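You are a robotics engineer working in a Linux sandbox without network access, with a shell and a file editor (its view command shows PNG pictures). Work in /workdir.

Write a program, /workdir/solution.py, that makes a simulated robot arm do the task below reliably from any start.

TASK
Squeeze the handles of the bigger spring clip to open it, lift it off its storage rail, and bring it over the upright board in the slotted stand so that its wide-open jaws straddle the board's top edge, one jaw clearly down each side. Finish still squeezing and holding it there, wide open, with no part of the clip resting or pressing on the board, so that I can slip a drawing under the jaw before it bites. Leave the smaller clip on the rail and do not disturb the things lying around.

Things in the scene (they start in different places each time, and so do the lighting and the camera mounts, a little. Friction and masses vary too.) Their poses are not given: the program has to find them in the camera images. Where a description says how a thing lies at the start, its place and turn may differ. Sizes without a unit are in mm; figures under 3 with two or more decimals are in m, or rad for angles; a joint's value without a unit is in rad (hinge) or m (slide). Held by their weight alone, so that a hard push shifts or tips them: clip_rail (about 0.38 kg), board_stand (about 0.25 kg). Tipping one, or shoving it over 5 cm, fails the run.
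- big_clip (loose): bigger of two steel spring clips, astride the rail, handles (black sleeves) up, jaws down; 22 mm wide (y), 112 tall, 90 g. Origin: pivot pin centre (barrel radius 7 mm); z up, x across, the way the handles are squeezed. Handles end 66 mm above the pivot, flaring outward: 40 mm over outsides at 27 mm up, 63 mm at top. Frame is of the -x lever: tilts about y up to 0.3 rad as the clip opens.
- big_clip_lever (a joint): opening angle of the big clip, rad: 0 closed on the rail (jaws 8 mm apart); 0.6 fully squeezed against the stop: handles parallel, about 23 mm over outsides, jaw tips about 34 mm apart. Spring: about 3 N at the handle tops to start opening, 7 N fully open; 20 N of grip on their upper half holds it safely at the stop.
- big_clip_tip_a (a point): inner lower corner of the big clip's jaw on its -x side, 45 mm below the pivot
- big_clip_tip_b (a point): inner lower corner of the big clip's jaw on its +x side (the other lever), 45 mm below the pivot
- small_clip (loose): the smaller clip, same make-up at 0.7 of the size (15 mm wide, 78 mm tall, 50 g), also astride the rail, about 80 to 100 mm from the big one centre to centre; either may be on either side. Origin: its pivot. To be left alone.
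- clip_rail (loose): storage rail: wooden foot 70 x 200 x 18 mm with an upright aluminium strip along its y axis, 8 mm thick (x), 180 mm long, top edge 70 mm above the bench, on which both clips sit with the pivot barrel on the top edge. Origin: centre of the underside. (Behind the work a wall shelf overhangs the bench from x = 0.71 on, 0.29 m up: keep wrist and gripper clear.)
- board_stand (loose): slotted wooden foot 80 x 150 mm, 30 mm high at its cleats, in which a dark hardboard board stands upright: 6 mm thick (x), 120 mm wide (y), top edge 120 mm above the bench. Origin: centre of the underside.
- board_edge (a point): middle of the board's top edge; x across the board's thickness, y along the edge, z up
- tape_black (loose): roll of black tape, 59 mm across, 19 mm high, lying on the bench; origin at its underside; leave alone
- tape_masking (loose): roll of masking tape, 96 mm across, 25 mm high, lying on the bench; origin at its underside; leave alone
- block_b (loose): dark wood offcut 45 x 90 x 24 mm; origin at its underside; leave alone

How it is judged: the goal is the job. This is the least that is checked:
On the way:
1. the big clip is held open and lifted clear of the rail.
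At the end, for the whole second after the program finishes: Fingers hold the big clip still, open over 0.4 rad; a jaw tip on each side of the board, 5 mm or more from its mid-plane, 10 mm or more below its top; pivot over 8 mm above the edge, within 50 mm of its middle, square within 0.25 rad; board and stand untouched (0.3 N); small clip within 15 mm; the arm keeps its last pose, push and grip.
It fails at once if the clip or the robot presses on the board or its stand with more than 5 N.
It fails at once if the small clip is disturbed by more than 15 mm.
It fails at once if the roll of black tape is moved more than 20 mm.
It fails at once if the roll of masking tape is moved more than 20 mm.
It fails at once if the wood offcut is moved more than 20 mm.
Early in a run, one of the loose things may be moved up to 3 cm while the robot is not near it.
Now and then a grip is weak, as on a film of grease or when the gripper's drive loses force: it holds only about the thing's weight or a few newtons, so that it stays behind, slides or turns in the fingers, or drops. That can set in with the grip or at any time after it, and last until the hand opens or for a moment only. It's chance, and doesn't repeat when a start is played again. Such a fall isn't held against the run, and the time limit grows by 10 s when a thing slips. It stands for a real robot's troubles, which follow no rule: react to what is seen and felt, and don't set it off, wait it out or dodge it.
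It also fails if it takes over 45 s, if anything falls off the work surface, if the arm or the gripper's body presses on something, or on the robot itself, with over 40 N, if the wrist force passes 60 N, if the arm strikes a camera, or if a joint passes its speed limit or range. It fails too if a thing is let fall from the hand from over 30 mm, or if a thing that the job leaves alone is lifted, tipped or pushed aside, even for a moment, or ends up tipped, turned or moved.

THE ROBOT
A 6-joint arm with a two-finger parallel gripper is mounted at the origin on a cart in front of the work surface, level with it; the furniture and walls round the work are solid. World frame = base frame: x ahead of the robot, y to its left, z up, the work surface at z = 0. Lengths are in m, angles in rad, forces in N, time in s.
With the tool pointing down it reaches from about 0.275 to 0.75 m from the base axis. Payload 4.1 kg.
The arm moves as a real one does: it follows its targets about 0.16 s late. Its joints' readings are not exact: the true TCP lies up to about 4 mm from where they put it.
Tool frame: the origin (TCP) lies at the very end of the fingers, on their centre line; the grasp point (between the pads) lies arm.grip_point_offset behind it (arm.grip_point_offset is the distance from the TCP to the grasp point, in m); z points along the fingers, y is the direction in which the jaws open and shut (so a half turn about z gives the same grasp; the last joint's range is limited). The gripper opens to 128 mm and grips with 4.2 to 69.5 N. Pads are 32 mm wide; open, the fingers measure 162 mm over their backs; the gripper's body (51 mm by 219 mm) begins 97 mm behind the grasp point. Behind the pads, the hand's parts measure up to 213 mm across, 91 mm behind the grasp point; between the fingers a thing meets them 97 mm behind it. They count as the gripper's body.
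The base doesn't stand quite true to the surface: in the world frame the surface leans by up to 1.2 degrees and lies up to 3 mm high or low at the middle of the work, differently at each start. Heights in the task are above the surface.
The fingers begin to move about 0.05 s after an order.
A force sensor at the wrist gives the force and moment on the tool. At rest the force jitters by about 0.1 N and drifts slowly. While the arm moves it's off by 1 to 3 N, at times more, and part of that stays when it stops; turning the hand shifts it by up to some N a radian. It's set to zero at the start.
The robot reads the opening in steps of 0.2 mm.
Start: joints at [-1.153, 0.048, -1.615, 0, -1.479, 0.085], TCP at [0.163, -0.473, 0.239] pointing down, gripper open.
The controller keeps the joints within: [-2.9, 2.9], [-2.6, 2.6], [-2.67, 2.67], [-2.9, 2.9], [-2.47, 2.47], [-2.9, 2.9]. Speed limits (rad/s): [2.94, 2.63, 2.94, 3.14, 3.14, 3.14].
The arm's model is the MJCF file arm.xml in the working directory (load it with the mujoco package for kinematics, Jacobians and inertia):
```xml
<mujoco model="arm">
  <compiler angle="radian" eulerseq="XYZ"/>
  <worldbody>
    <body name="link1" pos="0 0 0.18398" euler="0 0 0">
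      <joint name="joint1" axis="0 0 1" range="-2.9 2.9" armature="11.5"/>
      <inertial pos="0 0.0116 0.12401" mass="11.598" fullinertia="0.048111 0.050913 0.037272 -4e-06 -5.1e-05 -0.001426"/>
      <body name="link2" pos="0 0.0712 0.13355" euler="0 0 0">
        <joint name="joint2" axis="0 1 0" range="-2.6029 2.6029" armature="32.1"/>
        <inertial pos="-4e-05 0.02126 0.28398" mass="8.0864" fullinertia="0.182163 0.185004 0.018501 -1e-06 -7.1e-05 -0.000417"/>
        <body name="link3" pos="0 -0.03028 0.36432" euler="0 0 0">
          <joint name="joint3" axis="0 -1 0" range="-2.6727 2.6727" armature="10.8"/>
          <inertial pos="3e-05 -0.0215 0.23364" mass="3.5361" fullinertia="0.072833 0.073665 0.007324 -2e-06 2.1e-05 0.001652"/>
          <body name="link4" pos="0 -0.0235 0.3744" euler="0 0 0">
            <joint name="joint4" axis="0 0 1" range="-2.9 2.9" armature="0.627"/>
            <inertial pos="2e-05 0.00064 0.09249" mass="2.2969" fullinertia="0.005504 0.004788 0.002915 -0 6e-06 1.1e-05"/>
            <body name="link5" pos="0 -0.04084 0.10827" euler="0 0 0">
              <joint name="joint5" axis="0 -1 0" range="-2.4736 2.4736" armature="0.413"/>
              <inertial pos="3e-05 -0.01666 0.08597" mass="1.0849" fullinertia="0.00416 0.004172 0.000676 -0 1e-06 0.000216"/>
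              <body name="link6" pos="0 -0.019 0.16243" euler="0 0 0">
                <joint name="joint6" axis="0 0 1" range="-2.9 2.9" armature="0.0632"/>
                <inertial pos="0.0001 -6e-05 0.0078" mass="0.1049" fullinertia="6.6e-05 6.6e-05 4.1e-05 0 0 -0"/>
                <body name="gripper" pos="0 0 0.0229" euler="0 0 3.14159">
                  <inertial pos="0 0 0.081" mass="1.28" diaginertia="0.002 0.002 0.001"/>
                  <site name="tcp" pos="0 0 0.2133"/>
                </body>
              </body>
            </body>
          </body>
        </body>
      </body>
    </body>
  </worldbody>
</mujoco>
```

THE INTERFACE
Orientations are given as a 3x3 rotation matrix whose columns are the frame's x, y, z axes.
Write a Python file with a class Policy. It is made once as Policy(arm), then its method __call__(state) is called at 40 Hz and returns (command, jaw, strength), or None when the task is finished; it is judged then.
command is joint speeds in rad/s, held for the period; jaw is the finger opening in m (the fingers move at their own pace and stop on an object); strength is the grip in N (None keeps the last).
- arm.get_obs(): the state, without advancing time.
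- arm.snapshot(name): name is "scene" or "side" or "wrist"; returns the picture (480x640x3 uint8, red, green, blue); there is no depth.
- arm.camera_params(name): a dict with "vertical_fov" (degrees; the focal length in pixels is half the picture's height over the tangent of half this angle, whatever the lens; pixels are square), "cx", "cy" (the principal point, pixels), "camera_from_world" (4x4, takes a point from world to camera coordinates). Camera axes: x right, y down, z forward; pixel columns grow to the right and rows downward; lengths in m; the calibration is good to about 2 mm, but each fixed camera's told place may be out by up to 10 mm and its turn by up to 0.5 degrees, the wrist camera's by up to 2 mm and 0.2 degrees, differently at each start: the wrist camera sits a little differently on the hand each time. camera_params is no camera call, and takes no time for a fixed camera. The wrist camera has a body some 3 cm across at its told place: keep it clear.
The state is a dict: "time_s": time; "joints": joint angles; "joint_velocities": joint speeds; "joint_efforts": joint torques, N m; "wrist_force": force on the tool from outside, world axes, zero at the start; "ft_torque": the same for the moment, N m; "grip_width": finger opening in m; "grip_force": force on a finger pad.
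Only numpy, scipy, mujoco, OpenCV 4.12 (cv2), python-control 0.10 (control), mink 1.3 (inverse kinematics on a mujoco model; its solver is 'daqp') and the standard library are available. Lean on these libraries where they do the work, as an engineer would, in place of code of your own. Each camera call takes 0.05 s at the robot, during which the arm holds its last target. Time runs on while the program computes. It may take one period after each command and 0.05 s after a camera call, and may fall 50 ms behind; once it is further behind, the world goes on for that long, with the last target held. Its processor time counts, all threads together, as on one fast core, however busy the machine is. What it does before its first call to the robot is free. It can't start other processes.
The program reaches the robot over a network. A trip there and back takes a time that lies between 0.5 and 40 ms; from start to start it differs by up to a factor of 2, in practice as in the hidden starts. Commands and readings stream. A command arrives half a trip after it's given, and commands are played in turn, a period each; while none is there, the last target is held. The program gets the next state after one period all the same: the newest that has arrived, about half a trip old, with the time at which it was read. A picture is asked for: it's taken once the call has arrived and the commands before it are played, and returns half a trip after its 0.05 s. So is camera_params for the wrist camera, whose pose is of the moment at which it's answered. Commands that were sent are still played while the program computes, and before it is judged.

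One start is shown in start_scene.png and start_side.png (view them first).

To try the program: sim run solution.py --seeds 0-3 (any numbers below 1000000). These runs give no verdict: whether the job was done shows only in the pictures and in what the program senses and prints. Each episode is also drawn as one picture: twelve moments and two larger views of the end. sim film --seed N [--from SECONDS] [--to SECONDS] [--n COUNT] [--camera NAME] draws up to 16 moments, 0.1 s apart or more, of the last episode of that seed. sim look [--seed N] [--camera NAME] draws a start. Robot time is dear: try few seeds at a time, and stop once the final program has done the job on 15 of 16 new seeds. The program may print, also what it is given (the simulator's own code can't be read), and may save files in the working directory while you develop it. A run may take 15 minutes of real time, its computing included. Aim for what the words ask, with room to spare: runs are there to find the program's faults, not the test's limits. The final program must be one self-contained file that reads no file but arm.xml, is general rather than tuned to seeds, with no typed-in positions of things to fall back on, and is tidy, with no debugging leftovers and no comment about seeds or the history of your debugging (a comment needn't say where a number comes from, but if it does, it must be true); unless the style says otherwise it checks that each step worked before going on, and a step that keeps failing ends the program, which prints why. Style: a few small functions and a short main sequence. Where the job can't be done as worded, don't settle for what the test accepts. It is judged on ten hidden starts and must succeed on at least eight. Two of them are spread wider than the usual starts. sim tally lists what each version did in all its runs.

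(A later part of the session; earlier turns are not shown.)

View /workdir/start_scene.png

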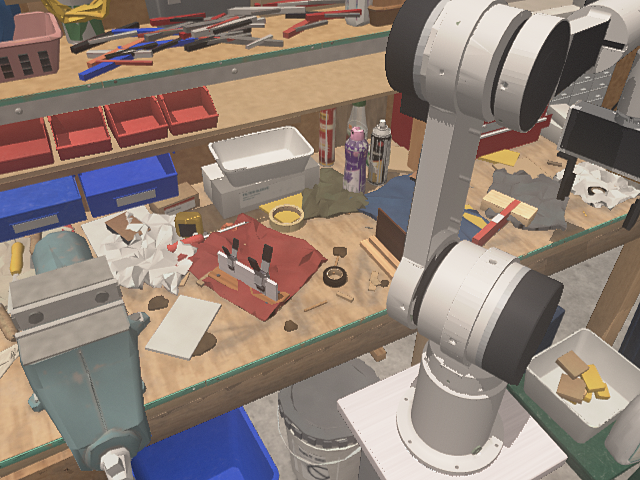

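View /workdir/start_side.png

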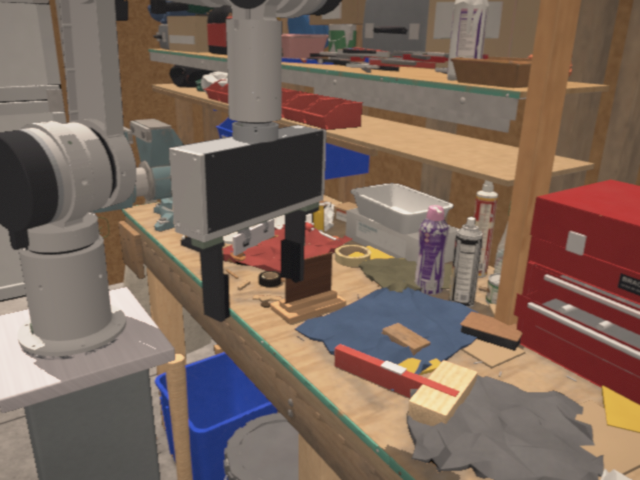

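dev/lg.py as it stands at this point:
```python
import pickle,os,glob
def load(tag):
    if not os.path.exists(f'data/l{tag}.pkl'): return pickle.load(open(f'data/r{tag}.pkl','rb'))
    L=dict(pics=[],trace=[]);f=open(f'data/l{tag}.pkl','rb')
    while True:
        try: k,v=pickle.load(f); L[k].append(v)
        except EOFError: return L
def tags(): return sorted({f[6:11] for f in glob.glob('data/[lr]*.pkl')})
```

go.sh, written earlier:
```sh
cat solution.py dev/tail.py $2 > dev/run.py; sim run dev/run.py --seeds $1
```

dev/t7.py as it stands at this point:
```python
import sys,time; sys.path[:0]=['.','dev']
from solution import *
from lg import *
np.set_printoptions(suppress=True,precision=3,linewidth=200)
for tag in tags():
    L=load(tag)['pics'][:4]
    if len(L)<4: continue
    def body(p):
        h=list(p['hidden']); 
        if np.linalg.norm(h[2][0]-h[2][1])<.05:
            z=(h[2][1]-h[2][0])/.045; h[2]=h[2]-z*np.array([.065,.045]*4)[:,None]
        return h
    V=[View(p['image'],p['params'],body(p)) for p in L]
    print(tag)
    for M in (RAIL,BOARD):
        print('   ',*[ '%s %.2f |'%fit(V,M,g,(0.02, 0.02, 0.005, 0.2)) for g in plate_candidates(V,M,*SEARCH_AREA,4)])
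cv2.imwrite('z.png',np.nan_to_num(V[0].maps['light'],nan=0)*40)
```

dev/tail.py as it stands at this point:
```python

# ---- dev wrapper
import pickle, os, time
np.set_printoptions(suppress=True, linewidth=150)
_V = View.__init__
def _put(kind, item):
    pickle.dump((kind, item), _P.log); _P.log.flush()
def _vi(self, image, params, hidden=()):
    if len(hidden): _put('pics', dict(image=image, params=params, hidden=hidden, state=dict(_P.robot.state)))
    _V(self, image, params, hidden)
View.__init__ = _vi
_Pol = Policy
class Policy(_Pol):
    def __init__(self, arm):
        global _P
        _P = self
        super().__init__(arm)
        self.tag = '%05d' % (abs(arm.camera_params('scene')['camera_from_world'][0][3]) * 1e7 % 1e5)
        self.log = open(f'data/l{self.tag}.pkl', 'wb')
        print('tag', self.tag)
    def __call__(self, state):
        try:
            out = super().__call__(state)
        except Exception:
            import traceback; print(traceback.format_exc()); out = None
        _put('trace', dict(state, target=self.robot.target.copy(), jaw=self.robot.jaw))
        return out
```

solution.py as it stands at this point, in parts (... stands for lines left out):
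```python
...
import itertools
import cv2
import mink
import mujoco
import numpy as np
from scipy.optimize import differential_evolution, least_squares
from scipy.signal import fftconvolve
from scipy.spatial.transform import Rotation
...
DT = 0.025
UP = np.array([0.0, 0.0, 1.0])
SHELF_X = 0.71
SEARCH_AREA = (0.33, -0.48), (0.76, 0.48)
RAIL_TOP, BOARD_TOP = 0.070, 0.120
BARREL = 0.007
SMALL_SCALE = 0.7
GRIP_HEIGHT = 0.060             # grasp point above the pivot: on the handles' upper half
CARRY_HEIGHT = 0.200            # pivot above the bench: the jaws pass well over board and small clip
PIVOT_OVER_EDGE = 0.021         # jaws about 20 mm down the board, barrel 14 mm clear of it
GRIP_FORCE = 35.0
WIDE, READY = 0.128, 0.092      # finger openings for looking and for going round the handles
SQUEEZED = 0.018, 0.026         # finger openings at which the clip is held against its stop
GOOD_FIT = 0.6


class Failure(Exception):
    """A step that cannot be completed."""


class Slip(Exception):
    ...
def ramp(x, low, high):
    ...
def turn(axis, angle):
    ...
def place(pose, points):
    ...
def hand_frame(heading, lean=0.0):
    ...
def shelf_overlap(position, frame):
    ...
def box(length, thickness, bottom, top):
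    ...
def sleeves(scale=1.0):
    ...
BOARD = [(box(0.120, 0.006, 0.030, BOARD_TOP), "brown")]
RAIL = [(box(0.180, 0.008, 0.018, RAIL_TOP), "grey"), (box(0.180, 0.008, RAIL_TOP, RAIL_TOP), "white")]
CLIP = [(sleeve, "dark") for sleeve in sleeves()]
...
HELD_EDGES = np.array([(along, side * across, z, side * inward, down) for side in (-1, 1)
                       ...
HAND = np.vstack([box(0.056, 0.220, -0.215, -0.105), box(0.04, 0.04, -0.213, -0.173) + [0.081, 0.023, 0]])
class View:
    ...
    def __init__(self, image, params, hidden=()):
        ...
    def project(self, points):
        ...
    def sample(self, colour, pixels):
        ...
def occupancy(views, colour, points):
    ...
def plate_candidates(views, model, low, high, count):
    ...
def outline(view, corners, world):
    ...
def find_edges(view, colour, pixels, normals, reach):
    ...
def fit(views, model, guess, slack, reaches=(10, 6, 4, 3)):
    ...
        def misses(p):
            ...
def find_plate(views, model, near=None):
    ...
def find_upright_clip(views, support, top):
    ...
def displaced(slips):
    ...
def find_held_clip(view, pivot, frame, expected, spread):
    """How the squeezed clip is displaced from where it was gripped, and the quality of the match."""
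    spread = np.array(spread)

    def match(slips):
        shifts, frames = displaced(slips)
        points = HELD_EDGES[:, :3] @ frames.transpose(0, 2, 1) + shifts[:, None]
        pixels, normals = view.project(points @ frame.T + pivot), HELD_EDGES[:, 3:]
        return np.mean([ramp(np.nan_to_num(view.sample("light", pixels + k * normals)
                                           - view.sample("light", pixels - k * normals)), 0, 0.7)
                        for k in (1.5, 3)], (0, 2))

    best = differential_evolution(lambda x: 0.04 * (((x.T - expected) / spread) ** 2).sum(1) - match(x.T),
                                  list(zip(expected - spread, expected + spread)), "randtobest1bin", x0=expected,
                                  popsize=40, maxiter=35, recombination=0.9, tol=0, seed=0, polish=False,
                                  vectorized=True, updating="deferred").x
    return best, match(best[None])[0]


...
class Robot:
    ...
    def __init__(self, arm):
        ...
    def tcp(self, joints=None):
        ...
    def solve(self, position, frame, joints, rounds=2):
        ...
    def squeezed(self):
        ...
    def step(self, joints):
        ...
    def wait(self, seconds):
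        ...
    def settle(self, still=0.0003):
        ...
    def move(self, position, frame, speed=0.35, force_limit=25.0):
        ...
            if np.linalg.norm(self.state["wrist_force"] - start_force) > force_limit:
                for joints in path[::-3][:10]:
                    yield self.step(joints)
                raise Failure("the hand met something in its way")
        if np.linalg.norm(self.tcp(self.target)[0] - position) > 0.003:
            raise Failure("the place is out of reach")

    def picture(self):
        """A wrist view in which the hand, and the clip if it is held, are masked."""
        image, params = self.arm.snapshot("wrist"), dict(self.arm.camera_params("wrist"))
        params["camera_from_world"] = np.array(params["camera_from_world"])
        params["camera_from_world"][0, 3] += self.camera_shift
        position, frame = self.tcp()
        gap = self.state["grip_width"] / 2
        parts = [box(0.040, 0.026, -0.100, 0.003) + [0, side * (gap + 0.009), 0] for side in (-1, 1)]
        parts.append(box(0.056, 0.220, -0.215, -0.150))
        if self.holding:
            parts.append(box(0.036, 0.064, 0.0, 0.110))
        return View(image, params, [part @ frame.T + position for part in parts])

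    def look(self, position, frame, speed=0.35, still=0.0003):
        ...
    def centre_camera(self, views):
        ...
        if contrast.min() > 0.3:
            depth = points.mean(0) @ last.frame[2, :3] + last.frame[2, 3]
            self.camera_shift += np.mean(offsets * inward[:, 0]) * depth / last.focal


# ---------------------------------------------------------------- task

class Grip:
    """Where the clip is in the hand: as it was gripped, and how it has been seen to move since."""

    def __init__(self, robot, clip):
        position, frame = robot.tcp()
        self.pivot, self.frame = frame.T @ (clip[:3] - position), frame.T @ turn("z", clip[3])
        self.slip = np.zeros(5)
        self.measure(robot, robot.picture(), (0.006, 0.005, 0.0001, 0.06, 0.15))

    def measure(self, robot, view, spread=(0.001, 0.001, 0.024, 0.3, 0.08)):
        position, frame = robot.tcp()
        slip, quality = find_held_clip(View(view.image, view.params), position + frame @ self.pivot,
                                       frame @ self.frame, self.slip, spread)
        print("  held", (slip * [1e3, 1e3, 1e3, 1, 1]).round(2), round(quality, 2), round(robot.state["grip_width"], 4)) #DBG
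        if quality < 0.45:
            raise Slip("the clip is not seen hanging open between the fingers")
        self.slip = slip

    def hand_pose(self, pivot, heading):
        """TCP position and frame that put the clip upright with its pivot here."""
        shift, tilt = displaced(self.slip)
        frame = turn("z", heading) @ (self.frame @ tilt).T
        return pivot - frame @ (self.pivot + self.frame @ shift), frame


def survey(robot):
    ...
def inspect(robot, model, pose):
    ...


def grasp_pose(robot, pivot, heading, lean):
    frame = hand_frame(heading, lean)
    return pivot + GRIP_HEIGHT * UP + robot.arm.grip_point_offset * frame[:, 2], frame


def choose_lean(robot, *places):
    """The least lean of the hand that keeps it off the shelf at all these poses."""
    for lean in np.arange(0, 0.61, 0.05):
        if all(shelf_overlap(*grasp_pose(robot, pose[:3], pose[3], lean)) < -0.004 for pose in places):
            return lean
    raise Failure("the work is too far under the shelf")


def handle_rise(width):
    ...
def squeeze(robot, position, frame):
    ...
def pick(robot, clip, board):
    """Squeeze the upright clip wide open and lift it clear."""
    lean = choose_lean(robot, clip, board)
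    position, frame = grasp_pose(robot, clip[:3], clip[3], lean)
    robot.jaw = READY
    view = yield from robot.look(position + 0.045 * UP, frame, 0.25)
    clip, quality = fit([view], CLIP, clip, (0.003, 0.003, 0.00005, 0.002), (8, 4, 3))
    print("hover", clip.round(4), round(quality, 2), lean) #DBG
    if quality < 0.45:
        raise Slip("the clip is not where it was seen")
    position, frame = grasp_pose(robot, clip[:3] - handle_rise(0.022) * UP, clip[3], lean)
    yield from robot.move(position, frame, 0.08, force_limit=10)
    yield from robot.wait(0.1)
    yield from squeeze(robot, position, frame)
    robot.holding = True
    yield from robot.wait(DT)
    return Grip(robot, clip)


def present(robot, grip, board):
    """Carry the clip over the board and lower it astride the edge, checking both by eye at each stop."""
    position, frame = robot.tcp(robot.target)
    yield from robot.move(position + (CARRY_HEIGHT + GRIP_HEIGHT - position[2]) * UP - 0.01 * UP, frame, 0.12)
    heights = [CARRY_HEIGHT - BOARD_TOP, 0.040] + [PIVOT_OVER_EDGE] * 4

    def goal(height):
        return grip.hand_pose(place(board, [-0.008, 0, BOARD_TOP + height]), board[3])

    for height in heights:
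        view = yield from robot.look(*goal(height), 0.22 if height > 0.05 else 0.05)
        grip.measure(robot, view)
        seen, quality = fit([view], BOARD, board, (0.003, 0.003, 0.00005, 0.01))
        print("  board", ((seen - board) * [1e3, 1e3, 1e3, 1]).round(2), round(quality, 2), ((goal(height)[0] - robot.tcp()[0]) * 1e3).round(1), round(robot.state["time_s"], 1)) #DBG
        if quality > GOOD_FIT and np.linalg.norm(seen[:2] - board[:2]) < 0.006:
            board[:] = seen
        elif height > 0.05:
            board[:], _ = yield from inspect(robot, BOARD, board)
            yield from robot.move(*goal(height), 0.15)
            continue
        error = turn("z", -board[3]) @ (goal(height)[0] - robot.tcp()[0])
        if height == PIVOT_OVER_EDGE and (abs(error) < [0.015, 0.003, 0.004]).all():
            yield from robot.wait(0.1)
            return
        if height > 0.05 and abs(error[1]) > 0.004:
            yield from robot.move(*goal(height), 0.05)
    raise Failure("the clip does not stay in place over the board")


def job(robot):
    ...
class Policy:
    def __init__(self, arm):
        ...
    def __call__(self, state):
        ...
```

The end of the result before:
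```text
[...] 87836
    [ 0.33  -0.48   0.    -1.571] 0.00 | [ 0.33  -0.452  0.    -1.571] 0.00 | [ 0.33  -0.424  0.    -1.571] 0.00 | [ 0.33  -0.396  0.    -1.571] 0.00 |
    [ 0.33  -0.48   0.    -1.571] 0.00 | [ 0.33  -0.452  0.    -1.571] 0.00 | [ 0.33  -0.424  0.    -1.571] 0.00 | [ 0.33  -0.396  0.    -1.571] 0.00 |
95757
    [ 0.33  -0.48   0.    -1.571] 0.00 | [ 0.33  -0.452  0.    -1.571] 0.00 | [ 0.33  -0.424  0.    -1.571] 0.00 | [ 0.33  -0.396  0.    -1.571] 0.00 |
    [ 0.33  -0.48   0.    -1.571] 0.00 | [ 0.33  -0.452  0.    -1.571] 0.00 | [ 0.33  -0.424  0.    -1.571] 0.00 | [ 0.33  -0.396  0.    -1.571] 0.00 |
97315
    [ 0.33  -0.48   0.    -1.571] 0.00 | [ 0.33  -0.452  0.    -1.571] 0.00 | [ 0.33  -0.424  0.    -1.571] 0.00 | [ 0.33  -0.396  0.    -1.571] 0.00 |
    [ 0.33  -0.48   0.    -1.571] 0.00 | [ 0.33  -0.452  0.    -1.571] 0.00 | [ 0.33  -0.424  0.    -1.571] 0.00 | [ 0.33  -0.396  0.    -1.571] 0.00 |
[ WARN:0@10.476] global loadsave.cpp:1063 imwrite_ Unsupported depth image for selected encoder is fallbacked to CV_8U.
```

```bash
cd /workdir; sed -i 's/parts.append(box(0.056, 0.220, -0.215, -0.150))/parts.append(box(0.052, 0.220, -0.150, -0.110))/' solution.py; sed -i "s/body(p)) for/p['hidden']) for/; /imwrite/d" dev/t7.py; python dev/t7.py
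```

```text
00846
    [ 0.489  0.258 -0.001 -0.313] 0.80 | [ 0.507  0.252 -0.    -0.313] 0.64 | [ 0.466  0.265  0.    -0.315] 0.63 | [ 0.43   0.276  0.001 -0.314] 0.57 |
    [ 0.462 -0.193  0.004  0.323] 0.91 | [ 0.448 -0.197  0.004  0.317] 0.61 | [ 0.475 -0.188  0.004  0.313] 0.60 | [ 0.42  -0.206  0.004  0.318] 0.44 |
12968
    [ 0.46   0.272 -0.001  0.259] 0.87 | [ 0.484  0.278 -0.001  0.262] 0.60 | [ 0.447  0.268 -0.     0.259] 0.65 | [ 0.411  0.258 -0.     0.259] 0.59 |
    [ 0.571 -0.271 -0.008 -0.112] 0.79 | [ 0.554 -0.269 -0.007 -0.104] 0.63 | [ 0.59  -0.273 -0.007 -0.105] 0.54 | [ 0.518 -0.266 -0.008 -0.103] 0.37 |
17791
    [ 0.481  0.175 -0.01  -0.422] 0.82 | [ 0.512  0.161 -0.01  -0.423] 0.58 | [ 0.434  0.196 -0.011 -0.423] 0.61 | [ 0.424  0.33  -0.019 -0.768] 0.38 |
    [ 0.491 -0.2   -0.003 -0.332] 0.97 | [ 0.501 -0.203 -0.003 -0.333] 0.59 | [ 0.462 -0.19  -0.003 -0.331] 0.50 | [ 0.536 -0.215 -0.002 -0.334] 0.39 |
26481
    [ 0.543 -0.142  0.007  0.254] 0.81 | [ 0.512 -0.15   0.008  0.254] 0.62 | [ 0.489 -0.156  0.008  0.255] 0.56 | [ 0.578 -0.133  0.007  0.251] 0.55 |
    [0.476 0.054 0.001 0.381] 0.84 | [0.454 0.045 0.001 0.378] 0.65 | [0.497 0.062 0.001 0.379] 0.54 | [0.436 0.038 0.001 0.376] 0.51 |
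44379
    [ 0.46  -0.237  0.01  -0.133] 0.84 | [ 0.495 -0.242  0.01  -0.134] 0.57 | [ 0.431 -0.233  0.01  -0.136] 0.61 | [ 0.431  0.325 -0.012 -0.767] 0.32 |
    [0.409 0.126 0.001 0.318] 0.95 | [0.402 0.123 0.002 0.324] 0.60 | [0.425 0.131 0.002 0.328] 0.57 | [0.383 0.117 0.001 0.318] 0.49 |
52135
    [ 0.549 -0.294  0.01   0.326] 0.85 | [ 0.571 -0.286  0.011  0.327] 0.57 | [ 0.529 -0.301  0.011  0.328] 0.61 | [ 0.601 -0.276  0.011  0.327] 0.53 |
    [0.636 0.078 0.013 0.18 ] 0.56 | [0.609 0.074 0.013 0.203] 0.43 | [0.647 0.081 0.013 0.146] 0.49 | [0.587 0.07  0.013 0.18 ] 0.40 |
56320
    [ 0.563  0.169  0.003 -0.113] 0.84 | [ 0.538  0.172  0.003 -0.114] 0.61 | [ 0.599  0.165  0.002 -0.114] 0.54 | [ 0.62   0.163  0.002 -0.115] 0.58 |
    [ 0.56  -0.216  0.004 -0.148] 0.86 | [ 0.555 -0.216  0.005 -0.143] 0.77 | [ 0.573 -0.218  0.005 -0.144] 0.56 | [ 0.516 -0.21   0.005 -0.148] 0.45 |
79213
    [ 0.594 -0.122  0.007 -0.287] 0.79 | [ 0.571 -0.115  0.006 -0.289] 0.62 | [ 0.62  -0.13   0.007 -0.287] 0.68 | [ 0.652 -0.139  0.007 -0.286] 0.69 |
    [ 0.556  0.228 -0.008 -0.343] 0.76 | [ 0.568  0.225 -0.012 -0.334] 0.64 | [ 0.55   0.231 -0.009 -0.347] 0.48 | [ 0.589  0.217 -0.012 -0.341] 0.37 |
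87461
    [ 0.51  -0.252  0.002 -0.242] 0.83 | [ 0.567 -0.266  0.002 -0.243] 0.57 | [ 0.464 -0.24   0.002 -0.243] 0.64 | [ 0.431  0.325 -0.008 -0.772] 0.32 |
    [0.51  0.219 0.01  0.302] 0.92 | [0.493 0.214 0.011 0.299] 0.65 | [0.538 0.228 0.011 0.299] 0.52 | [0.454 0.202 0.011 0.306] 0.46 |
87836
    [ 0.534  0.163 -0.002 -0.408] 0.82 | [ 0.573  0.146 -0.002 -0.409] 0.57 | [ 0.495  0.18  -0.002 -0.408] 0.63 | [ 0.487  0.184 -0.002 -0.407] 0.61 |
    [ 0.446 -0.194 -0.002 -0.133] 0.91 | [ 0.473 -0.197 -0.002 -0.135] 0.56 | [ 0.415 -0.189 -0.002 -0.135] 0.54 | [ 0.503 -0.201 -0.002 -0.131] 0.35 |
95757
    [ 0.533 -0.019  0.003 -0.211] 0.78 | [ 0.57  -0.027  0.002 -0.213] 0.54 | [ 0.525 -0.018  0.003 -0.213] 0.68 | [ 0.586 -0.031  0.002 -0.214] 0.52 |
    [ 0.582  0.318 -0.003 -0.452] 0.98 | [ 0.61   0.304 -0.004 -0.451] 0.45 | [ 0.565  0.326 -0.003 -0.451] 0.51 | [ 0.635  0.293 -0.005 -0.446] 0.37 |
97315
    [ 0.508 -0.118  0.    -0.191] 0.84 | [ 0.551 -0.127  0.    -0.191] 0.59 | [ 0.471 -0.111  0.    -0.191] 0.60 | [ 0.428  0.33  -0.005 -0.77 ] 0.34 |
    [ 0.575  0.099 -0.004 -0.409] 0.92 | [ 0.575  0.099 -0.003 -0.408] 0.93 | [ 0.569  0.102 -0.004 -0.406] 0.64 | [ 0.62   0.08  -0.003 -0.408] 0.40 |
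```

```bash
cd /workdir; sed -i 's/ | grep.*//; s/--seeds $1/--seeds $1 | grep -v -e printed: -e drawn | sed "s,(forces smoothed.*limit),,"/' dev/go.sh; bash dev/go.sh 10,12,13,14
```

```text
seed 10: ran (16.35 s, 0.4 s of it while the program computed)
  peaks : {'wrist_N': 8.17, 'joint_speed': 0.63}
    tag 00846
    survey [ 0.489   0.2576 -0.002  -0.3151] 0.8 [ 0.4616 -0.1928  0.0041  0.323 ] 0.87 0.0003
    inspect [ 0.467  -0.212   0.0005  0.315 ] 1.0 7.6
    inspect [ 0.491   0.2581  0.0043 -0.3105] 0.83 11.2
    clip [ 0.5321  0.2452  0.0781 -0.3036] 0.78
    hover [ 0.53    0.2456  0.078  -0.3036] 0.77 0.0
    Traceback (most recent call last):
    TypeError: find_held_clip.<locals>.<lambda>() takes 1 positional argument but 15 were given
    
    The above exception was the direct cause of the following exception:
    
    Traceback (most recent call last):
    TypeError: The map-like callable must be of the form f(func, iterable)
    
    The above exception was the direct cause of the following exception:
    
    Traceback (most recent call last):
      File "/workdir/dev/run.py", line 560, in __call__
        out = super().__call__(state)
      File "/workdir/dev/run.py", line 534, in __call__
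        return next(self.steps, None)
      File "/workdir/dev/run.py", line 515, in job
        grip = yield from pick(robot, clip, board)
               ^^^^^^^^^^^^^^^^^^^^^^^^^^^^^^^^^^^
      File "/workdir/dev/run.py", line 476, in pick
        return Grip(robot, clip)
      File "/workdir/dev/run.py", line 381, in __init__
        self.measure(robot, robot.picture(), (0.006, 0.005, 0.0001, 0.06, 0.15))
        ~~~~~~~~~~~~^^^^^^^^^^^^^^^^^^^^^^^^^^^^^^^^^^^^^^^^^^^^^^^^^^^^^^^^^^^^
      File "/workdir/dev/run.py", line 385, in measure
        slip, quality = find_held_clip(View(view.image, view.params), position + frame @ self.pivot,
                        ~~~~~~~~~~~~~~^^^^^^^^^^^^^^^^^^^^^^^^^^^^^^^^^^^^^^^^^^^^^^^^^^^^^^^^^^^^^^
      File "/workdir/dev/run.py", line 262, in find_held_clip
        best = differential_evolution(lambda x: 0.04 * (((x.T - expected) / spread) ** 2).sum(1) - match(x.T),
               ~~~~~~~~~~~~~~~~~~~~~~^^^^^^^^^^^^^^^^^^^^^^^^^^^^^^^^^^^^^^^^^^^^^^^^^^^^^^^^^^^^^^^^^^^^^^^^^
    RuntimeError: The map-like callable must be of the form f(func, iterable), returning a sequence of numbers the same length as 'iterable'
seed 12: ran (15.24 s, 0.77 s of it while the program computed)
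  peaks : {'wrist_N': 7.87, 'joint_speed': 0.45}
    tag 79213
    survey [ 0.5938 -0.1225  0.0067 -0.2886] 0.81 [ 0.5562  0.2282 -0.0092 -0.3449] 0.73 0.0011
    inspect [ 0.5563  0.2291 -0.0015 -0.3396] 1.0 7.7
    inspect [ 0.5946 -0.1206  0.007  -0.2854] 0.83 10.2
    clip [ 0.5549 -0.1087  0.0803 -0.2814] 0.77
    hover [ 0.5548 -0.1075  0.0803 -0.2813] 0.73 0.0
    Traceback (most recent call last):
    TypeError: find_held_clip.<locals>.<lambda>() takes 1 positional argument but 15 were given
    
    The above exception was the direct cause of the following exception:
    
    Traceback (most recent call last):
    TypeError: The map-like callable must be of the form f(func, iterable)
    
    The above exception was the direct cause of the following exception:
    
    Traceback (most recent call last):
      File "/workdir/dev/run.py", line 560, in __call__
        out = super().__call__(state)
      File "/workdir/dev/run.py", line 534, in __call__
        return next(self.steps, None)
      File "/workdir/dev/run.py", line 515, in job
        grip = yield from pick(robot, clip, board)
               ^^^^^^^^^^^^^^^^^^^^^^^^^^^^^^^^^^^
      File "/workdir/dev/run.py", line 476, in pick
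        return Grip(robot, clip)
      File "/workdir/dev/run.py", line 381, in __init__
        self.measure(robot, robot.picture(), (0.006, 0.005, 0.0001, 0.06, 0.15))
        ~~~~~~~~~~~~^^^^^^^^^^^^^^^^^^^^^^^^^^^^^^^^^^^^^^^^^^^^^^^^^^^^^^^^^^^^
      File "/workdir/dev/run.py", line 385, in measure
        slip, quality = find_held_clip(View(view.image, view.params), position + frame @ self.pivot,
                        ~~~~~~~~~~~~~~^^^^^^^^^^^^^^^^^^^^^^^^^^^^^^^^^^^^^^^^^^^^^^^^^^^^^^^^^^^^^^
      File "/workdir/dev/run.py", line 262, in find_held_clip
        best = differential_evolution(lambda x: 0.04 * (((x.T - expected) / spread) ** 2).sum(1) - match(x.T),
               ~~~~~~~~~~~~~~~~~~~~~~^^^^^^^^^^^^^^^^^^^^^^^^^^^^^^^^^^^^^^^^^^^^^^^^^^^^^^^^^^^^^^^^^^^^^^^^^
    RuntimeError: The map-like callable must be of the form f(func, iterable), returning a sequence of numbers the same length as 'iterable'
seed 13: ran (15.54 s, 0.69 s of it while the program computed)
  peaks : {'wrist_N': 8.91, 'joint_speed': 0.45}
    tag 95757
    survey [ 0.5336 -0.02    0.0028 -0.2124] 0.79 [ 0.5823  0.3176 -0.004  -0.4538] 0.99 0.0026
    inspect [ 0.5823  0.3196  0.0011 -0.4416] 0.96 7.7
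    inspect [ 0.5336 -0.0154  0.0039 -0.2092] 0.79 10.5
    clip [ 0.492  -0.0065  0.0786 -0.2085] 0.81
    hover [ 0.4914 -0.005   0.0786 -0.2085] 0.8 0.0
    Traceback (most recent call last):
    TypeError: find_held_clip.<locals>.<lambda>() takes 1 positional argument but 15 were given
    
    The above exception was the direct cause of the following exception:
    
    Traceback (most recent call last):
    TypeError: The map-like callable must be of the form f(func, iterable)
    
    The above exception was the direct cause of the following exception:
    
    Traceback (most recent call last):
      File "/workdir/dev/run.py", line 560, in __call__
        out = super().__call__(state)
      File "/workdir/dev/run.py", line 534, in __call__
        return next(self.steps, None)
      File "/workdir/dev/run.py", line 515, in job
        grip = yield from pick(robot, clip, board)
               ^^^^^^^^^^^^^^^^^^^^^^^^^^^^^^^^^^^
      File "/workdir/dev/run.py", line 476, in pick
        return Grip(robot, clip)
      File "/workdir/dev/run.py", line 381, in __init__
        self.measure(robot, robot.picture(), (0.006, 0.005, 0.0001, 0.06, 0.15))
        ~~~~~~~~~~~~^^^^^^^^^^^^^^^^^^^^^^^^^^^^^^^^^^^^^^^^^^^^^^^^^^^^^^^^^^^^
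      File "/workdir/dev/run.py", line 385, in measure
        slip, quality = find_held_clip(View(view.image, view.params), position + frame @ self.pivot,
                        ~~~~~~~~~~~~~~^^^^^^^^^^^^^^^^^^^^^^^^^^^^^^^^^^^^^^^^^^^^^^^^^^^^^^^^^^^^^^
      File "/workdir/dev/run.py", line 262, in find_held_clip
        best = differential_evolution(lambda x: 0.04 * (((x.T - expected) / spread) ** 2).sum(1) - match(x.T),
               ~~~~~~~~~~~~~~~~~~~~~~^^^^^^^^^^^^^^^^^^^^^^^^^^^^^^^^^^^^^^^^^^^^^^^^^^^^^^^^^^^^^^^^^^^^^^^^^
    RuntimeError: The map-like callable must be of the form f(func, iterable), returning a sequence of numbers the same length as 'iterable'
seed 14: ran (15.16 s, 0.88 s of it while the program computed)
  peaks : {'wrist_N': 8.99, 'joint_speed': 0.45}
    tag 52135
    survey [ 0.5489 -0.2944  0.0102  0.3258] 0.86 [0.6352 0.0779 0.013  0.1794] 0.59 0.0018
    inspect [0.6353 0.0778 0.0006 0.2006] 0.93 7.4
    inspect [ 0.5489 -0.2931  0.0051  0.3292] 0.82 10.2
    clip [ 0.5033 -0.308   0.079   0.3301] 0.81
    hover [ 0.5038 -0.3073  0.079   0.33  ] 0.71 0.30000000000000004
    Traceback (most recent call last):
    TypeError: find_held_clip.<locals>.<lambda>() takes 1 positional argument but 15 were given
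    
    The above exception was the direct cause of the following exception:
    
    Traceback (most recent call last):
    TypeError: The map-like callable must be of the form f(func, iterable)
    
    The above exception was the direct cause of the following exception:
    
    Traceback (most recent call last):
      File "/workdir/dev/run.py", line 560, in __call__
        out = super().__call__(state)
      File "/workdir/dev/run.py", line 534, in __call__
        return next(self.steps, None)
      File "/workdir/dev/run.py", line 515, in job
        grip = yield from pick(robot, clip, board)
               ^^^^^^^^^^^^^^^^^^^^^^^^^^^^^^^^^^^
      File "/workdir/dev/run.py", line 476, in pick
        return Grip(robot, clip)
      File "/workdir/dev/run.py", line 381, in __init__
        self.measure(robot, robot.picture(), (0.006, 0.005, 0.0001, 0.06, 0.15))
        ~~~~~~~~~~~~^^^^^^^^^^^^^^^^^^^^^^^^^^^^^^^^^^^^^^^^^^^^^^^^^^^^^^^^^^^^
      File "/workdir/dev/run.py", line 385, in measure
        slip, quality = find_held_clip(View(view.image, view.params), position + frame @ self.pivot,
                        ~~~~~~~~~~~~~~^^^^^^^^^^^^^^^^^^^^^^^^^^^^^^^^^^^^^^^^^^^^^^^^^^^^^^^^^^^^^^
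      File "/workdir/dev/run.py", line 262, in find_held_clip
        best = differential_evolution(lambda x: 0.04 * (((x.T - expected) / spread) ** 2).sum(1) - match(x.T),
               ~~~~~~~~~~~~~~~~~~~~~~^^^^^^^^^^^^^^^^^^^^^^^^^^^^^^^^^^^^^^^^^^^^^^^^^^^^^^^^^^^^^^^^^^^^^^^^^
    RuntimeError: The map-like callable must be of the form f(func, iterable), returning a sequence of numbers the same length as 'iterable'
4 run
```

```bash
cd /workdir; python - <<'E'
s=open('solution.py').read()
s=s.replace('''expected + spread)), "randtobest1bin", x0=expected,
                                  popsize=40, maxiter=35, recombination=0.9, tol=0, seed=0, polish=False,
                                  vectorized=True, updating="deferred").x''','''expected + spread)), x0=expected,
                                  strategy="randtobest1bin", popsize=40, maxiter=35, recombination=0.9, tol=0,
                                  seed=0, polish=False, vectorized=True, updating="deferred").x''')
open('solution.py','w').write(s)
t=open('dev/tail.py').read().replace("traceback.format_exc()","traceback.format_exc()[-700:]")
open('dev/tail.py','w').write(t)
E
cat > dev/touch.py <<'E'
_job = job
def job(robot):
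    yield from _job(robot)
    if not robot.holding: return
    p, R = robot.tcp(robot.target); z0 = robot.tcp()[0][2]; f0 = robot.state['wrist_force'][2]
    for i in range(170):
        yield robot.step(robot.solve(p - i * 0.00015 * UP, R, robot.target))
        if robot.state['wrist_force'][2] - f0 > 2.5: break
    print('TOUCH after mm', round((z0 - robot.tcp()[0][2]) * 1e3, 1), '(14 expected)')
E
cat > dev/fake.py <<'E'
import sys,time; sys.path[:0]=['.','dev']
from solution import *
from lg import *
np.set_printoptions(suppress=True,precision=4,linewidth=200)
class Arm:
    grip_point_offset=.0115
    def __init__(s,p): s.p=p
    def get_obs(s): return s.p['state']
    def snapshot(s,n): return s.p['image']
    def camera_params(s,n): return s.p['params']
E
python - <<'E'
exec(open('dev/fake.py').read())
for tag,c in {'00846':[.53,.2456,.078,-.3036],'79213':[.5548,-.1075,.0803,-.2813],'95757':[.4914,-.005,.0786,-.2085],'52135':[.5038,-.3073,.079,.33]}.items():
    p=load(tag)['pics'][-1]; r=Robot(Arm(p)); r.holding=True; g=Grip(r,np.array(c)); t=time.time(); g.measure(r,r.picture()); print(time.time()-t,g.hand_pose(np.array(c[:3]),c[3])[0]-r.tcp()[0])
cv2.imwrite('z.png',np.hstack([load(t)['pics'][-1]['image'][150:440,150:450,::-1] for t in ('00846','79213','95757','52135')]))
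E
```

View /workdir/z.png

```text
  held [ 0.29  1.23 -0.   -0.01  0.  ] 0.89 0.0217
  held [-0.03  1.35 -0.86 -0.01  0.  ] 0.9 0.0217
0.3151838779449463 [-0.0005 -0.0013  0.0009]
  held [ 0.85  0.02  0.   -0.03  0.01] 0.9 0.0215
  held [ 0.62  0.08 -0.54 -0.03  0.01] 0.91 0.0215
0.30664658546447754 [-0.0009  0.0001  0.0005]
  held [ 0.9   0.48 -0.   -0.   -0.  ] 0.85 0.0215
  held [ 0.86  0.49 -0.08 -0.   -0.  ] 0.85 0.0215
0.27329540252685547 [-0.001  -0.0003  0.0001]
  held [ 0.13 -0.17 -0.   -0.05  0.09] 0.86 0.0215
  held [ 0.13 -0.17 -0.   -0.05  0.09] 0.86 0.0215
0.21464896202087402 [-0.0003 -0.0008 -0.0001]
```

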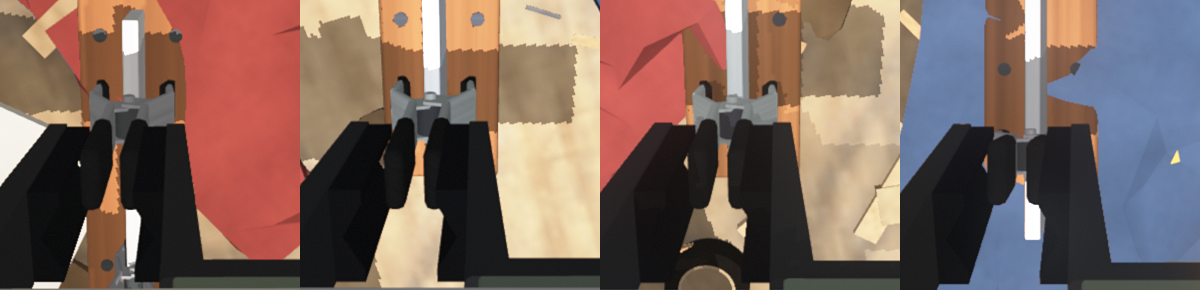

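```bash
cd /workdir; python - <<'E'
s=open('solution.py').read()
s=s.replace('''    spread = np.array(spread)

    def match''','''    edges, spread = HELD_EDGES, np.array(spread)
    if frame[:, 2] @ view.frame[2, :3] < -0.995:    # seen from straight above, the fingers hide the jaws
        edges, spread = edges[edges[:, 2] > 0], spread * [1, 1, 1, 0.3, 0.2]

    def match''').replace("points = HELD_EDGES[:, :3]","points = edges[:, :3]").replace("pivot), HELD_EDGES[:, 3:]","pivot), edges[:, 3:]")
s=s.replace("if frame[:, 2] @ view.frame[2, :3] < -0.995: ","if view.frame[1, :3] @ frame[:, 2] < 0.09: ")
s=s.replace('''def choose_lean(''','''def seat(board):
    """Where on the board's edge the clip goes: near the middle, and forward of it if the shelf is close."""
    shift = np.clip(shelf_overlap(board[:3], hand_frame(board[3])) + 0.006, 0.005, 0.028)
    return np.r_[place(board, [-shift, 0, BOARD_TOP]), board[3]]


def choose_lean(''').replace("choose_lean(robot, clip, board)","choose_lean(robot, clip, seat(board))").replace("place(board, [-0.008, 0, BOARD_TOP + height])","seat(board)[:3] + height * UP")
open('solution.py','w').write(s)
E
python - <<'E'
exec(open('dev/fake.py').read())
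for tag,c in {'00846':[.53,.2456,.078,-.3036],'52135':[.5038,-.3073,.079,.33]}.items():
    p=load(tag)['pics'][-1]; r=Robot(Arm(p)); r.holding=True; g=Grip(r,np.array(c)); print(r.picture().frame[1,:3]@UP, seat(np.array([.635,.08,0,.2])),choose_lean(r,seat(np.array([.635,.08,0,.2]))))
E
bash dev/go.sh 14,16,17,18 dev/touch.py
```

```text
  held [ 0.29  1.23 -0.   -0.01  0.  ] 0.89 0.0217
0.25658480637927805 [0.6076 0.0744 0.12   0.2   ] 0.15000000000000002
  held [ 0.73 -0.99  0.   -0.02 -0.01] 0.75 0.0215
-0.04028855154843688 [0.6076 0.0744 0.12   0.2   ] 0.15000000000000002
seed 14: ran (25.37 s, 0.92 s of it while the program computed)
  peaks : {'wrist_N': 8.85, 'joint_speed': 0.45}
    tag 52135
    survey [ 0.5489 -0.2944  0.0102  0.3258] 0.86 [0.6352 0.0779 0.013  0.1794] 0.59 0.0018
    inspect [0.6354 0.0778 0.0006 0.2006] 0.94 7.2
    inspect [ 0.5489 -0.2931  0.0051  0.3292] 0.82 9.9
    clip [ 0.5032 -0.308   0.079   0.3299] 0.81
    hover [ 0.5027 -0.307   0.079   0.3296] 0.66 0.15000000000000002
      held [ 0.99 -0.88 -0.   -0.02 -0.01] 0.83 0.0215
      held [ 1.12 -0.81 -0.46 -0.02 -0.01] 0.79 0.0215
      board [-0.26  0.16  0.    0.  ] 0.6 [0.1 0.5 0.1] 16.4
    inspect [0.6353 0.0779 0.0002 0.2012] 0.93 18.6
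      held [ 1.21 -0.87  0.26 -0.02 -0.01] 0.79 0.0215
      board [-0.2   0.34  0.   -0.  ] 0.63 [-0.8  0.2 -1.5] 20.3
      held [ 1.24 -0.95  0.56 -0.02 -0.01] 0.81 0.0215
      board [0.14 0.04 0.   0.  ] 0.68 [-0.6 -0.  -0.6] 21.3
    Done: the clip is held wide open astride the board.
    TOUCH after mm 14.3 (14 expected)
seed 16: ran (22.94 s, 1.06 s of it while the program computed)
  peaks : {'wrist_N': 10.22, 'joint_speed': 0.48}
    tag 44379
    survey [ 0.4593 -0.2372  0.0103 -0.1345] 0.82 [ 0.409   0.1256 -0.0004  0.3143] 0.95 0.0011
    inspect [0.4109 0.1286 0.0017 0.3265] 0.99 7.2
    inspect [ 0.4589 -0.2345  0.0084 -0.1325] 0.82 9.8
    clip [ 0.4177 -0.2283  0.0826 -0.1319] 0.76
    hover [ 0.4176 -0.227   0.0826 -0.1318] 0.83 0.0
      held [ 0.54 -0.39  0.   -0.02 -0.01] 0.82 0.0215
      held [ 0.63 -0.19 -0.22 -0.01 -0.01] 0.82 0.0215
      board [-0.2  -0.64  0.    0.01] 0.9 [-0.1  0.5 -0.4] 16.5
      held [ 0.61 -0.12 -0.2  -0.01 -0.01] 0.81 0.0215
      board [ 0.29 -0.06  0.    0.01] 0.77 [-0.7 -0.3 -0.9] 17.8
      held [ 0.6  -0.08 -0.24 -0.01 -0.01] 0.81 0.0215
      board [ 0.08 -0.19  0.    0.01] 0.73 [-0.6 -0.2 -0.7] 18.9
    Done: the clip is held wide open astride the board.
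    TOUCH after mm 14.0 (14 expected)
seed 17: ran (25.36 s, 1.05 s of it while the program computed)
  peaks : {'wrist_N': 9.67, 'joint_speed': 0.47}
    tag 36762
    survey [ 0.5443  0.1226  0.0034 -0.1182] 0.83 [ 0.5518 -0.2296  0.0041  0.1015] 0.9 0.0012
    inspect [ 0.5532 -0.2446 -0.001   0.1039] 1.0 8.3
    inspect [ 0.5449  0.1253  0.0056 -0.1141] 0.86 11.2
    clip [ 0.5017  0.1299  0.0797 -0.1091] 0.82
    hover [ 0.5013  0.131   0.0797 -0.1091] 0.86 0.0
      held [ 0.68  0.81  0.   -0.02  0.02] 0.92 0.0217
      held [ 0.49  0.94 -1.13 -0.02  0.03] 0.9 0.0217
      board [-0.52  0.12 -0.   -0.  ] 0.9 [-0.3 -0.4 -0.1] 18.4
      held [ 0.4   0.97 -1.15 -0.02  0.02] 0.89 0.0217
      board [ 0.39  0.42 -0.   -0.  ] 0.87 [-0.5  0.3 -0.6] 19.7
      held [ 0.31  0.99 -1.25 -0.02  0.02] 0.89 0.0217
      board [ 0.18  0.08 -0.   -0.  ] 0.87 [-0.4  0.2 -0.4] 20.7
    Done: the clip is held wide open astride the board.
    TOUCH after mm 17.5 (14 expected)
seed 18: ran (21.86 s, 0.78 s of it while the program computed)
  peaks : {'wrist_N': 7.82, 'joint_speed': 0.45}
    tag 72292
    survey [ 0.5647 -0.1139  0.0046 -0.375 ] 0.79 [0.5941 0.1485 0.0027 0.0722] 0.63 0.0016
    inspect [0.5935 0.1512 0.0035 0.0737] 0.98 7.1
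    inspect [ 0.5653 -0.1105  0.0054 -0.3722] 0.8 8.9
    clip [ 0.6021 -0.1252  0.0804 -0.3676] 0.83
    hover [ 0.6014 -0.1238  0.0804 -0.3677] 0.76 0.05
      held [ 0.8   0.52  0.   -0.03  0.  ] 0.85 0.0215
      held [ 0.28  0.44 -1.12 -0.03  0.01] 0.89 0.0215
      board [ 0.73 -0.23  0.    0.  ] 0.83 [0.4 0.8 0.8] 15.3
      held [-0.01  0.56 -1.95 -0.03  0.01] 0.9 0.0215
      board [-0.04  0.18  0.    0.  ] 0.77 [-0.3 -0.3 -0.1] 16.6
      held [-0.43  0.67 -2.87 -0.04  0.01] 0.91 0.0215
      board [-0.29  0.15  0.    0.  ] 0.73 [-0.1 -0.2  0.5] 17.5
    Done: the clip is held wide open astride the board.
    TOUCH after mm 15.9 (14 expected)
4 run
```

```bash
cd /workdir; python - <<'E'
s=open('solution.py').read()
a=s.index("class Grip:"); b=s.index("    def hand_pose")
s=s[:a]+'''class Grip:
    """Where the clip is in the hand: as it was gripped, and how it has been seen to move since."""

    def __init__(self, robot, clip):
        position, frame = robot.tcp()
        self.pivot, self.frame = frame.T @ (clip[:3] - position), frame.T @ turn("z", clip[3])
        self.first = np.zeros(5)
        self.measure(robot, robot.picture(), (0.006, 0.005, 0.0001, 0.06, 0.15))
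        self.first = self.slip

    def measure(self, robot, view, spread=(0.001, 0.002, 0.024, 0.3, 0.15)):
        position, frame = robot.tcp()
        slip, quality = find_held_clip(View(view.image, view.params), position + frame @ self.pivot,
                                       frame @ self.frame, self.first, spread)
        print("  held", (slip * [1e3, 1e3, 1e3, 1, 1]).round(2), round(quality, 2), round(robot.state["grip_width"], 4)) #DBG
        if quality < 0.5:
            raise Slip("the clip is not seen hanging open between the fingers")
        self.slip = slip

'''+s[b:]
s=s.replace("if quality > GOOD_FIT and np.linalg.norm(seen","if quality > 0.45 and np.linalg.norm(seen")
s=s.replace('''    position, frame = robot.tcp(robot.target)
    yield from robot.move(position + (CARRY_HEIGHT + GRIP_HEIGHT - position[2]) * UP - 0.01 * UP, frame, 0.12)
''','''    yield from robot.rise(0.12)
''').replace("CARRY_HEIGHT = 0.200            # pivot above the bench: the jaws pass well over board and small clip","CARRY_HEIGHT = 0.250            # TCP height at which the jaws pass well over board and small clip")
s=s.replace("[CARRY_HEIGHT - BOARD_TOP, 0.040]","[0.080, 0.040]")
s=s.replace('''    def picture(self):''','''    def rise(self, speed):
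        position, frame = self.tcp(self.target)
        if position[2] < CARRY_HEIGHT - 0.01:
            yield from self.move(np.r_[position[:2], CARRY_HEIGHT], frame, speed)

    def picture(self):''')
a=s.index("def job(robot)"); b=s.index("class Policy")
s=s[:a]+'''def let_go(robot, home):
    """Open the hand, first taking the clip back to where it was gripped if it is still in the fingers."""
    position, frame = home
    if robot.state["grip_width"] > EMPTY and np.linalg.norm(robot.tcp()[0] - position) > 0.01:
        yield from robot.rise(0.1)
        for goal, speed in ((np.r_[position[:2], CARRY_HEIGHT], 0.2), (position + 0.05 * UP, 0.1)):
            if robot.state["grip_width"] > EMPTY:
                yield from robot.move(goal, frame, speed)
        if robot.state["grip_width"] > EMPTY:
            yield from robot.settle()
            robot.picture() #DBG
            yield from robot.touch_down(0.06)
            print("touch", robot.tcp()[0] - position, robot.state["grip_width"]) #DBG
            robot.picture() #DBG
    for robot.jaw in np.arange(robot.state["grip_width"], READY, 0.002):
        yield from robot.wait(DT)
    yield from robot.wait(0.1)
    robot.picture() #DBG
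    yield from robot.rise(0.2)
    robot.jaw = WIDE


def locate_clip(robot, rail, board):
    """The big clip's pose: on the rail, or on the board if it slipped on to that."""
    for model, support, top in ((RAIL, rail, RAIL_TOP), (BOARD, board, BOARD_TOP)):
        support[:], views = yield from inspect(robot, model, support)
        clip, quality = find_upright_clip(views, support, top)
        print("clip", clip.round(4), round(quality, 2)) #DBG
        if quality > 0.5:
            return clip
    raise Failure("the big clip is neither on the rail nor on the board")


def job(robot):
    rail, board = yield from survey(robot)
    board, _ = yield from inspect(robot, BOARD, board)
    for _ in range(4):
        try:
            if not robot.holding:
                clip = yield from locate_clip(robot, rail, board)
                home = yield from pick(robot, clip, board)
                robot.holding = True
                yield from robot.wait(DT)
                grip = Grip(robot, clip)
            yield from present(robot, grip, board)
            print("Done: the clip is held wide open astride the board.")
            return
        except Slip as slip:
            print(f"Slip: {slip}.", robot.state["time_s"])
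            was_squeezed, robot.holding = robot.squeezed(), False
            yield from robot.settle()
            robot.picture() #DBG
            robot.holding = robot.squeezed() and not was_squeezed
            if not robot.holding:
                yield from let_go(robot, home)
    raise Failure("the clip keeps slipping")


'''+s[b:]
s=s.replace('''    robot.holding = True
    yield from robot.wait(DT)
    return Grip(robot, clip)
''','''    return robot.tcp(robot.target)
''').replace('raise Slip("the clip is not where it was seen")','raise Failure("the clip is not where it was seen")')
s=s.replace("GOOD_FIT = 0.6","EMPTY = 0.012                   # below this finger opening the hand holds nothing\nGOOD_FIT = 0.6")
s=s.replace('''    def picture(self):''','''    def touch_down(self, depth):
        """Lower slowly until something bears the hand's load, by this depth at most."""
        position, frame = self.tcp(self.target)
        free = self.state["wrist_force"][2]
        for drop in np.arange(0, depth, 0.025 * DT):
            if self.state["wrist_force"][2] - free > 3.0:
                break
            yield self.step(self.solve(position - drop * UP, frame, self.target))
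        yield self.step(self.solve(np.r_[position[:2], self.tcp()[0][2]], frame, self.target))
        yield from self.wait(0.2)

    def picture(self):''')
open('solution.py','w').write(s)
E
cat > dev/inj.py <<'E'
_P2 = Policy
class Policy(_P2):
    t0 = None; done = False
    def __call__(self, state):
        out = super().__call__(state)
        if out is None: return None
        kind, delay, dur = MODES.get(self.tag) or MODES[None]
        v, jaw, f = out; t = state['time_s']
        if self.t0 is None and (self.robot.holding or delay < 0 and jaw < 0.07): self.t0 = t
        if self.t0 is not None and not self.done and t >= self.t0 + delay:
            if not hasattr(self, 'n'): self.n = 0; print('INJECT', kind, t)
            self.n += 1
            if self.n * DT > dur or jaw > 0.08: self.done = True
            elif kind == 'weak': f = 4.2
            elif kind == 'open': jaw = 0.08
        return v, jaw, f
E
cat > dev/m1.py <<'E'
MODES={'44379':('weak',-1,99),'36762':('weak',2.0,99),'72292':('open',2.0,0.5),'97315':('open',1.9,0.07),None:('open',2.2,.5)}
E
bash dev/go.sh 16,17,18,5 "dev/inj.py dev/m1.py"
```

```text
seed 16: ran (27.78 s, 0.79 s of it while the program computed)
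  peaks : {'wrist_N': 3.46, 'joint_speed': 0.48}
    tag 44379
    survey [ 0.4594 -0.2372  0.0102 -0.1345] 0.82 [ 0.409   0.1257 -0.0005  0.3141] 0.94 0.0011
    inspect [0.4109 0.1286 0.0017 0.3259] 1.0 7.0
    inspect [ 0.4589 -0.2345  0.0084 -0.1327] 0.82 9.5
    clip [ 0.4177 -0.2283  0.0826 -0.132 ] 0.75
    hover [ 0.4175 -0.227   0.0826 -0.1321] 0.81 0.0
    INJECT weak 11.8167
    Slip: the finger opening went to 48 mm. 13.1917
    inspect [ 0.4588 -0.2343  0.0082 -0.1332] 0.82 17.1
    clip [ 0.417  -0.2285  0.0855 -0.1315] 0.76
    hover [ 0.4165 -0.2268  0.0855 -0.1315] 0.92 0.0
      held [-0.54  1.47  0.   -0.01 -0.01] 0.81 0.0217
      held [-0.51  1.62  0.15 -0.01 -0.01] 0.83 0.0217
      board [-0.09 -0.69  0.    0.01] 0.9 [-0.1  0.4 -0.8] 24.0
      held [-0.46  1.61  0.02 -0.01 -0.01] 0.82 0.0217
      board [ 0.03 -0.11  0.    0.01] 0.8 [-0.6 -0.5 -0.7] 25.3
      held [-0.53  1.4   0.74 -0.02 -0.01] 0.82 0.0217
      board [0.39 0.   0.   0.  ] 0.77 [-0.7  0.  -1.2] 26.3
    Done: the clip is held wide open astride the board.
seed 17: ran (36.31 s, 0.8 s of it while the program computed)
  peaks : {'wrist_N': 9.66, 'joint_speed': 0.47}
    tag 36762
    survey [ 0.5443  0.1226  0.0034 -0.1182] 0.83 [ 0.5518 -0.2296  0.0041  0.1015] 0.9 0.0012
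    inspect [ 0.5532 -0.2446 -0.001   0.104 ] 1.0 8.0
    inspect [ 0.5449  0.1253  0.0055 -0.1141] 0.86 10.8
    clip [ 0.5017  0.1299  0.0797 -0.1094] 0.82
    hover [ 0.5013  0.131   0.0797 -0.1094] 0.86 0.0
      held [ 0.21  1.78  0.   -0.02  0.02] 0.92 0.0217
    INJECT weak 16.5083
    Slip: the finger opening went to 34 mm. 16.5333
    touch [ 0.00041232  0.00010025 -0.00356602] 0.053099999999999994
    inspect [ 0.5452  0.1251  0.0059 -0.1136] 0.83 25.4
    clip [ 0.5012  0.1299  0.0826 -0.1052] 0.77
    hover [ 0.5007  0.131   0.0826 -0.1055] 0.86 0.0
      held [ 0.08  1.39  0.   -0.02  0.01] 0.91 0.0217
      held [-0.08  1.5  -0.68 -0.02  0.01] 0.91 0.0217
      board [-0.48  0.22 -0.   -0.  ] 0.9 [-0.4 -0.5 -0.6] 32.5
      held [-0.26  1.52 -0.77 -0.02  0.02] 0.89 0.0217
      board [ 0.32 -0.01 -0.    0.  ] 0.83 [-0.4  0.3 -0.6] 33.8
      held [-0.35  1.49 -0.63 -0.02  0.01] 0.89 0.0217
      board [ 0.35  0.25 -0.   -0.  ] 0.9 [-0.4  0.3 -0.3] 34.8
    Done: the clip is held wide open astride the board.
seed 18: ran (23.04 s, 0.57 s of it while the program computed)
  peaks : {'wrist_N': 7.82, 'joint_speed': 0.45}
    tag 72292
    survey [ 0.5647 -0.1139  0.0046 -0.375 ] 0.79 [0.5941 0.1485 0.0027 0.0722] 0.63 0.0016
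    inspect [0.5935 0.1512 0.0035 0.0738] 0.98 7.0
    inspect [ 0.5653 -0.1105  0.0055 -0.3724] 0.8 8.8
    clip [ 0.6021 -0.1252  0.0805 -0.3676] 0.83
    hover [ 0.6014 -0.1238  0.0804 -0.3675] 0.76 0.05
      held [-1.03  1.22 -0.   -0.03  0.  ] 0.84 0.0215
    INJECT open 14.4417
    Slip: the finger opening went to 26 mm. 14.5417
    Slip: the finger opening went to 10 mm. 15.3667
    inspect [ 0.5653 -0.1105  0.0058 -0.3724] 0.91 19.4
    clip [ 0.6358 -0.1444  0.0828 -0.3723] 0.04
    inspect [0.5937 0.1508 0.0035 0.0743] 1.0 21.6
    clip [0.6294 0.1574 0.1305 0.0743] 0.09
    Stopped: the big clip is neither on the rail nor on the board
seed 5: ran (21.01 s, 0.74 s of it while the program computed)
  peaks : {'wrist_N': 11.41, 'joint_speed': 0.45}
    tag 97315
    survey [ 0.5082 -0.1187  0.0004 -0.1913] 0.81 [ 0.5749  0.099  -0.0047 -0.407 ] 0.88 0.0021
    inspect [ 0.5496  0.1128 -0.0015 -0.4054] 1.0 7.5
    inspect [ 0.5083 -0.1152 -0.0006 -0.1894] 0.85 9.5
    clip [ 0.4623 -0.1073  0.0726 -0.188 ] 0.85
    hover [ 0.4617 -0.106   0.0726 -0.1876] 0.76 0.0
      held [ 0.51  1.62 -0.01 -0.01  0.03] 0.91 0.0217
    INJECT open 15.1
    Slip: the finger opening went to 26 mm. 15.2
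      held [ 0.38  1.58 -0.74 -0.01  0.03] 0.96 0.0217
      board [-0.07  0.04 -0.   -0.  ] 0.87 [-0.2 -0.1 -0.6] 17.1
      held [ 0.22  1.7  -1.03 -0.01  0.03] 0.95 0.0217
      board [ 0.21  0.37 -0.   -0.  ] 0.83 [-0.6 -0.2 -0.6] 18.4
      held [ 0.4   1.71 -0.63 -0.01  0.03] 0.94 0.0217
      board [ 0.03  0.24 -0.   -0.  ] 0.8 [-0.8 -0.1 -1.1] 19.5
    Done: the clip is held wide open astride the board.
4 run
```

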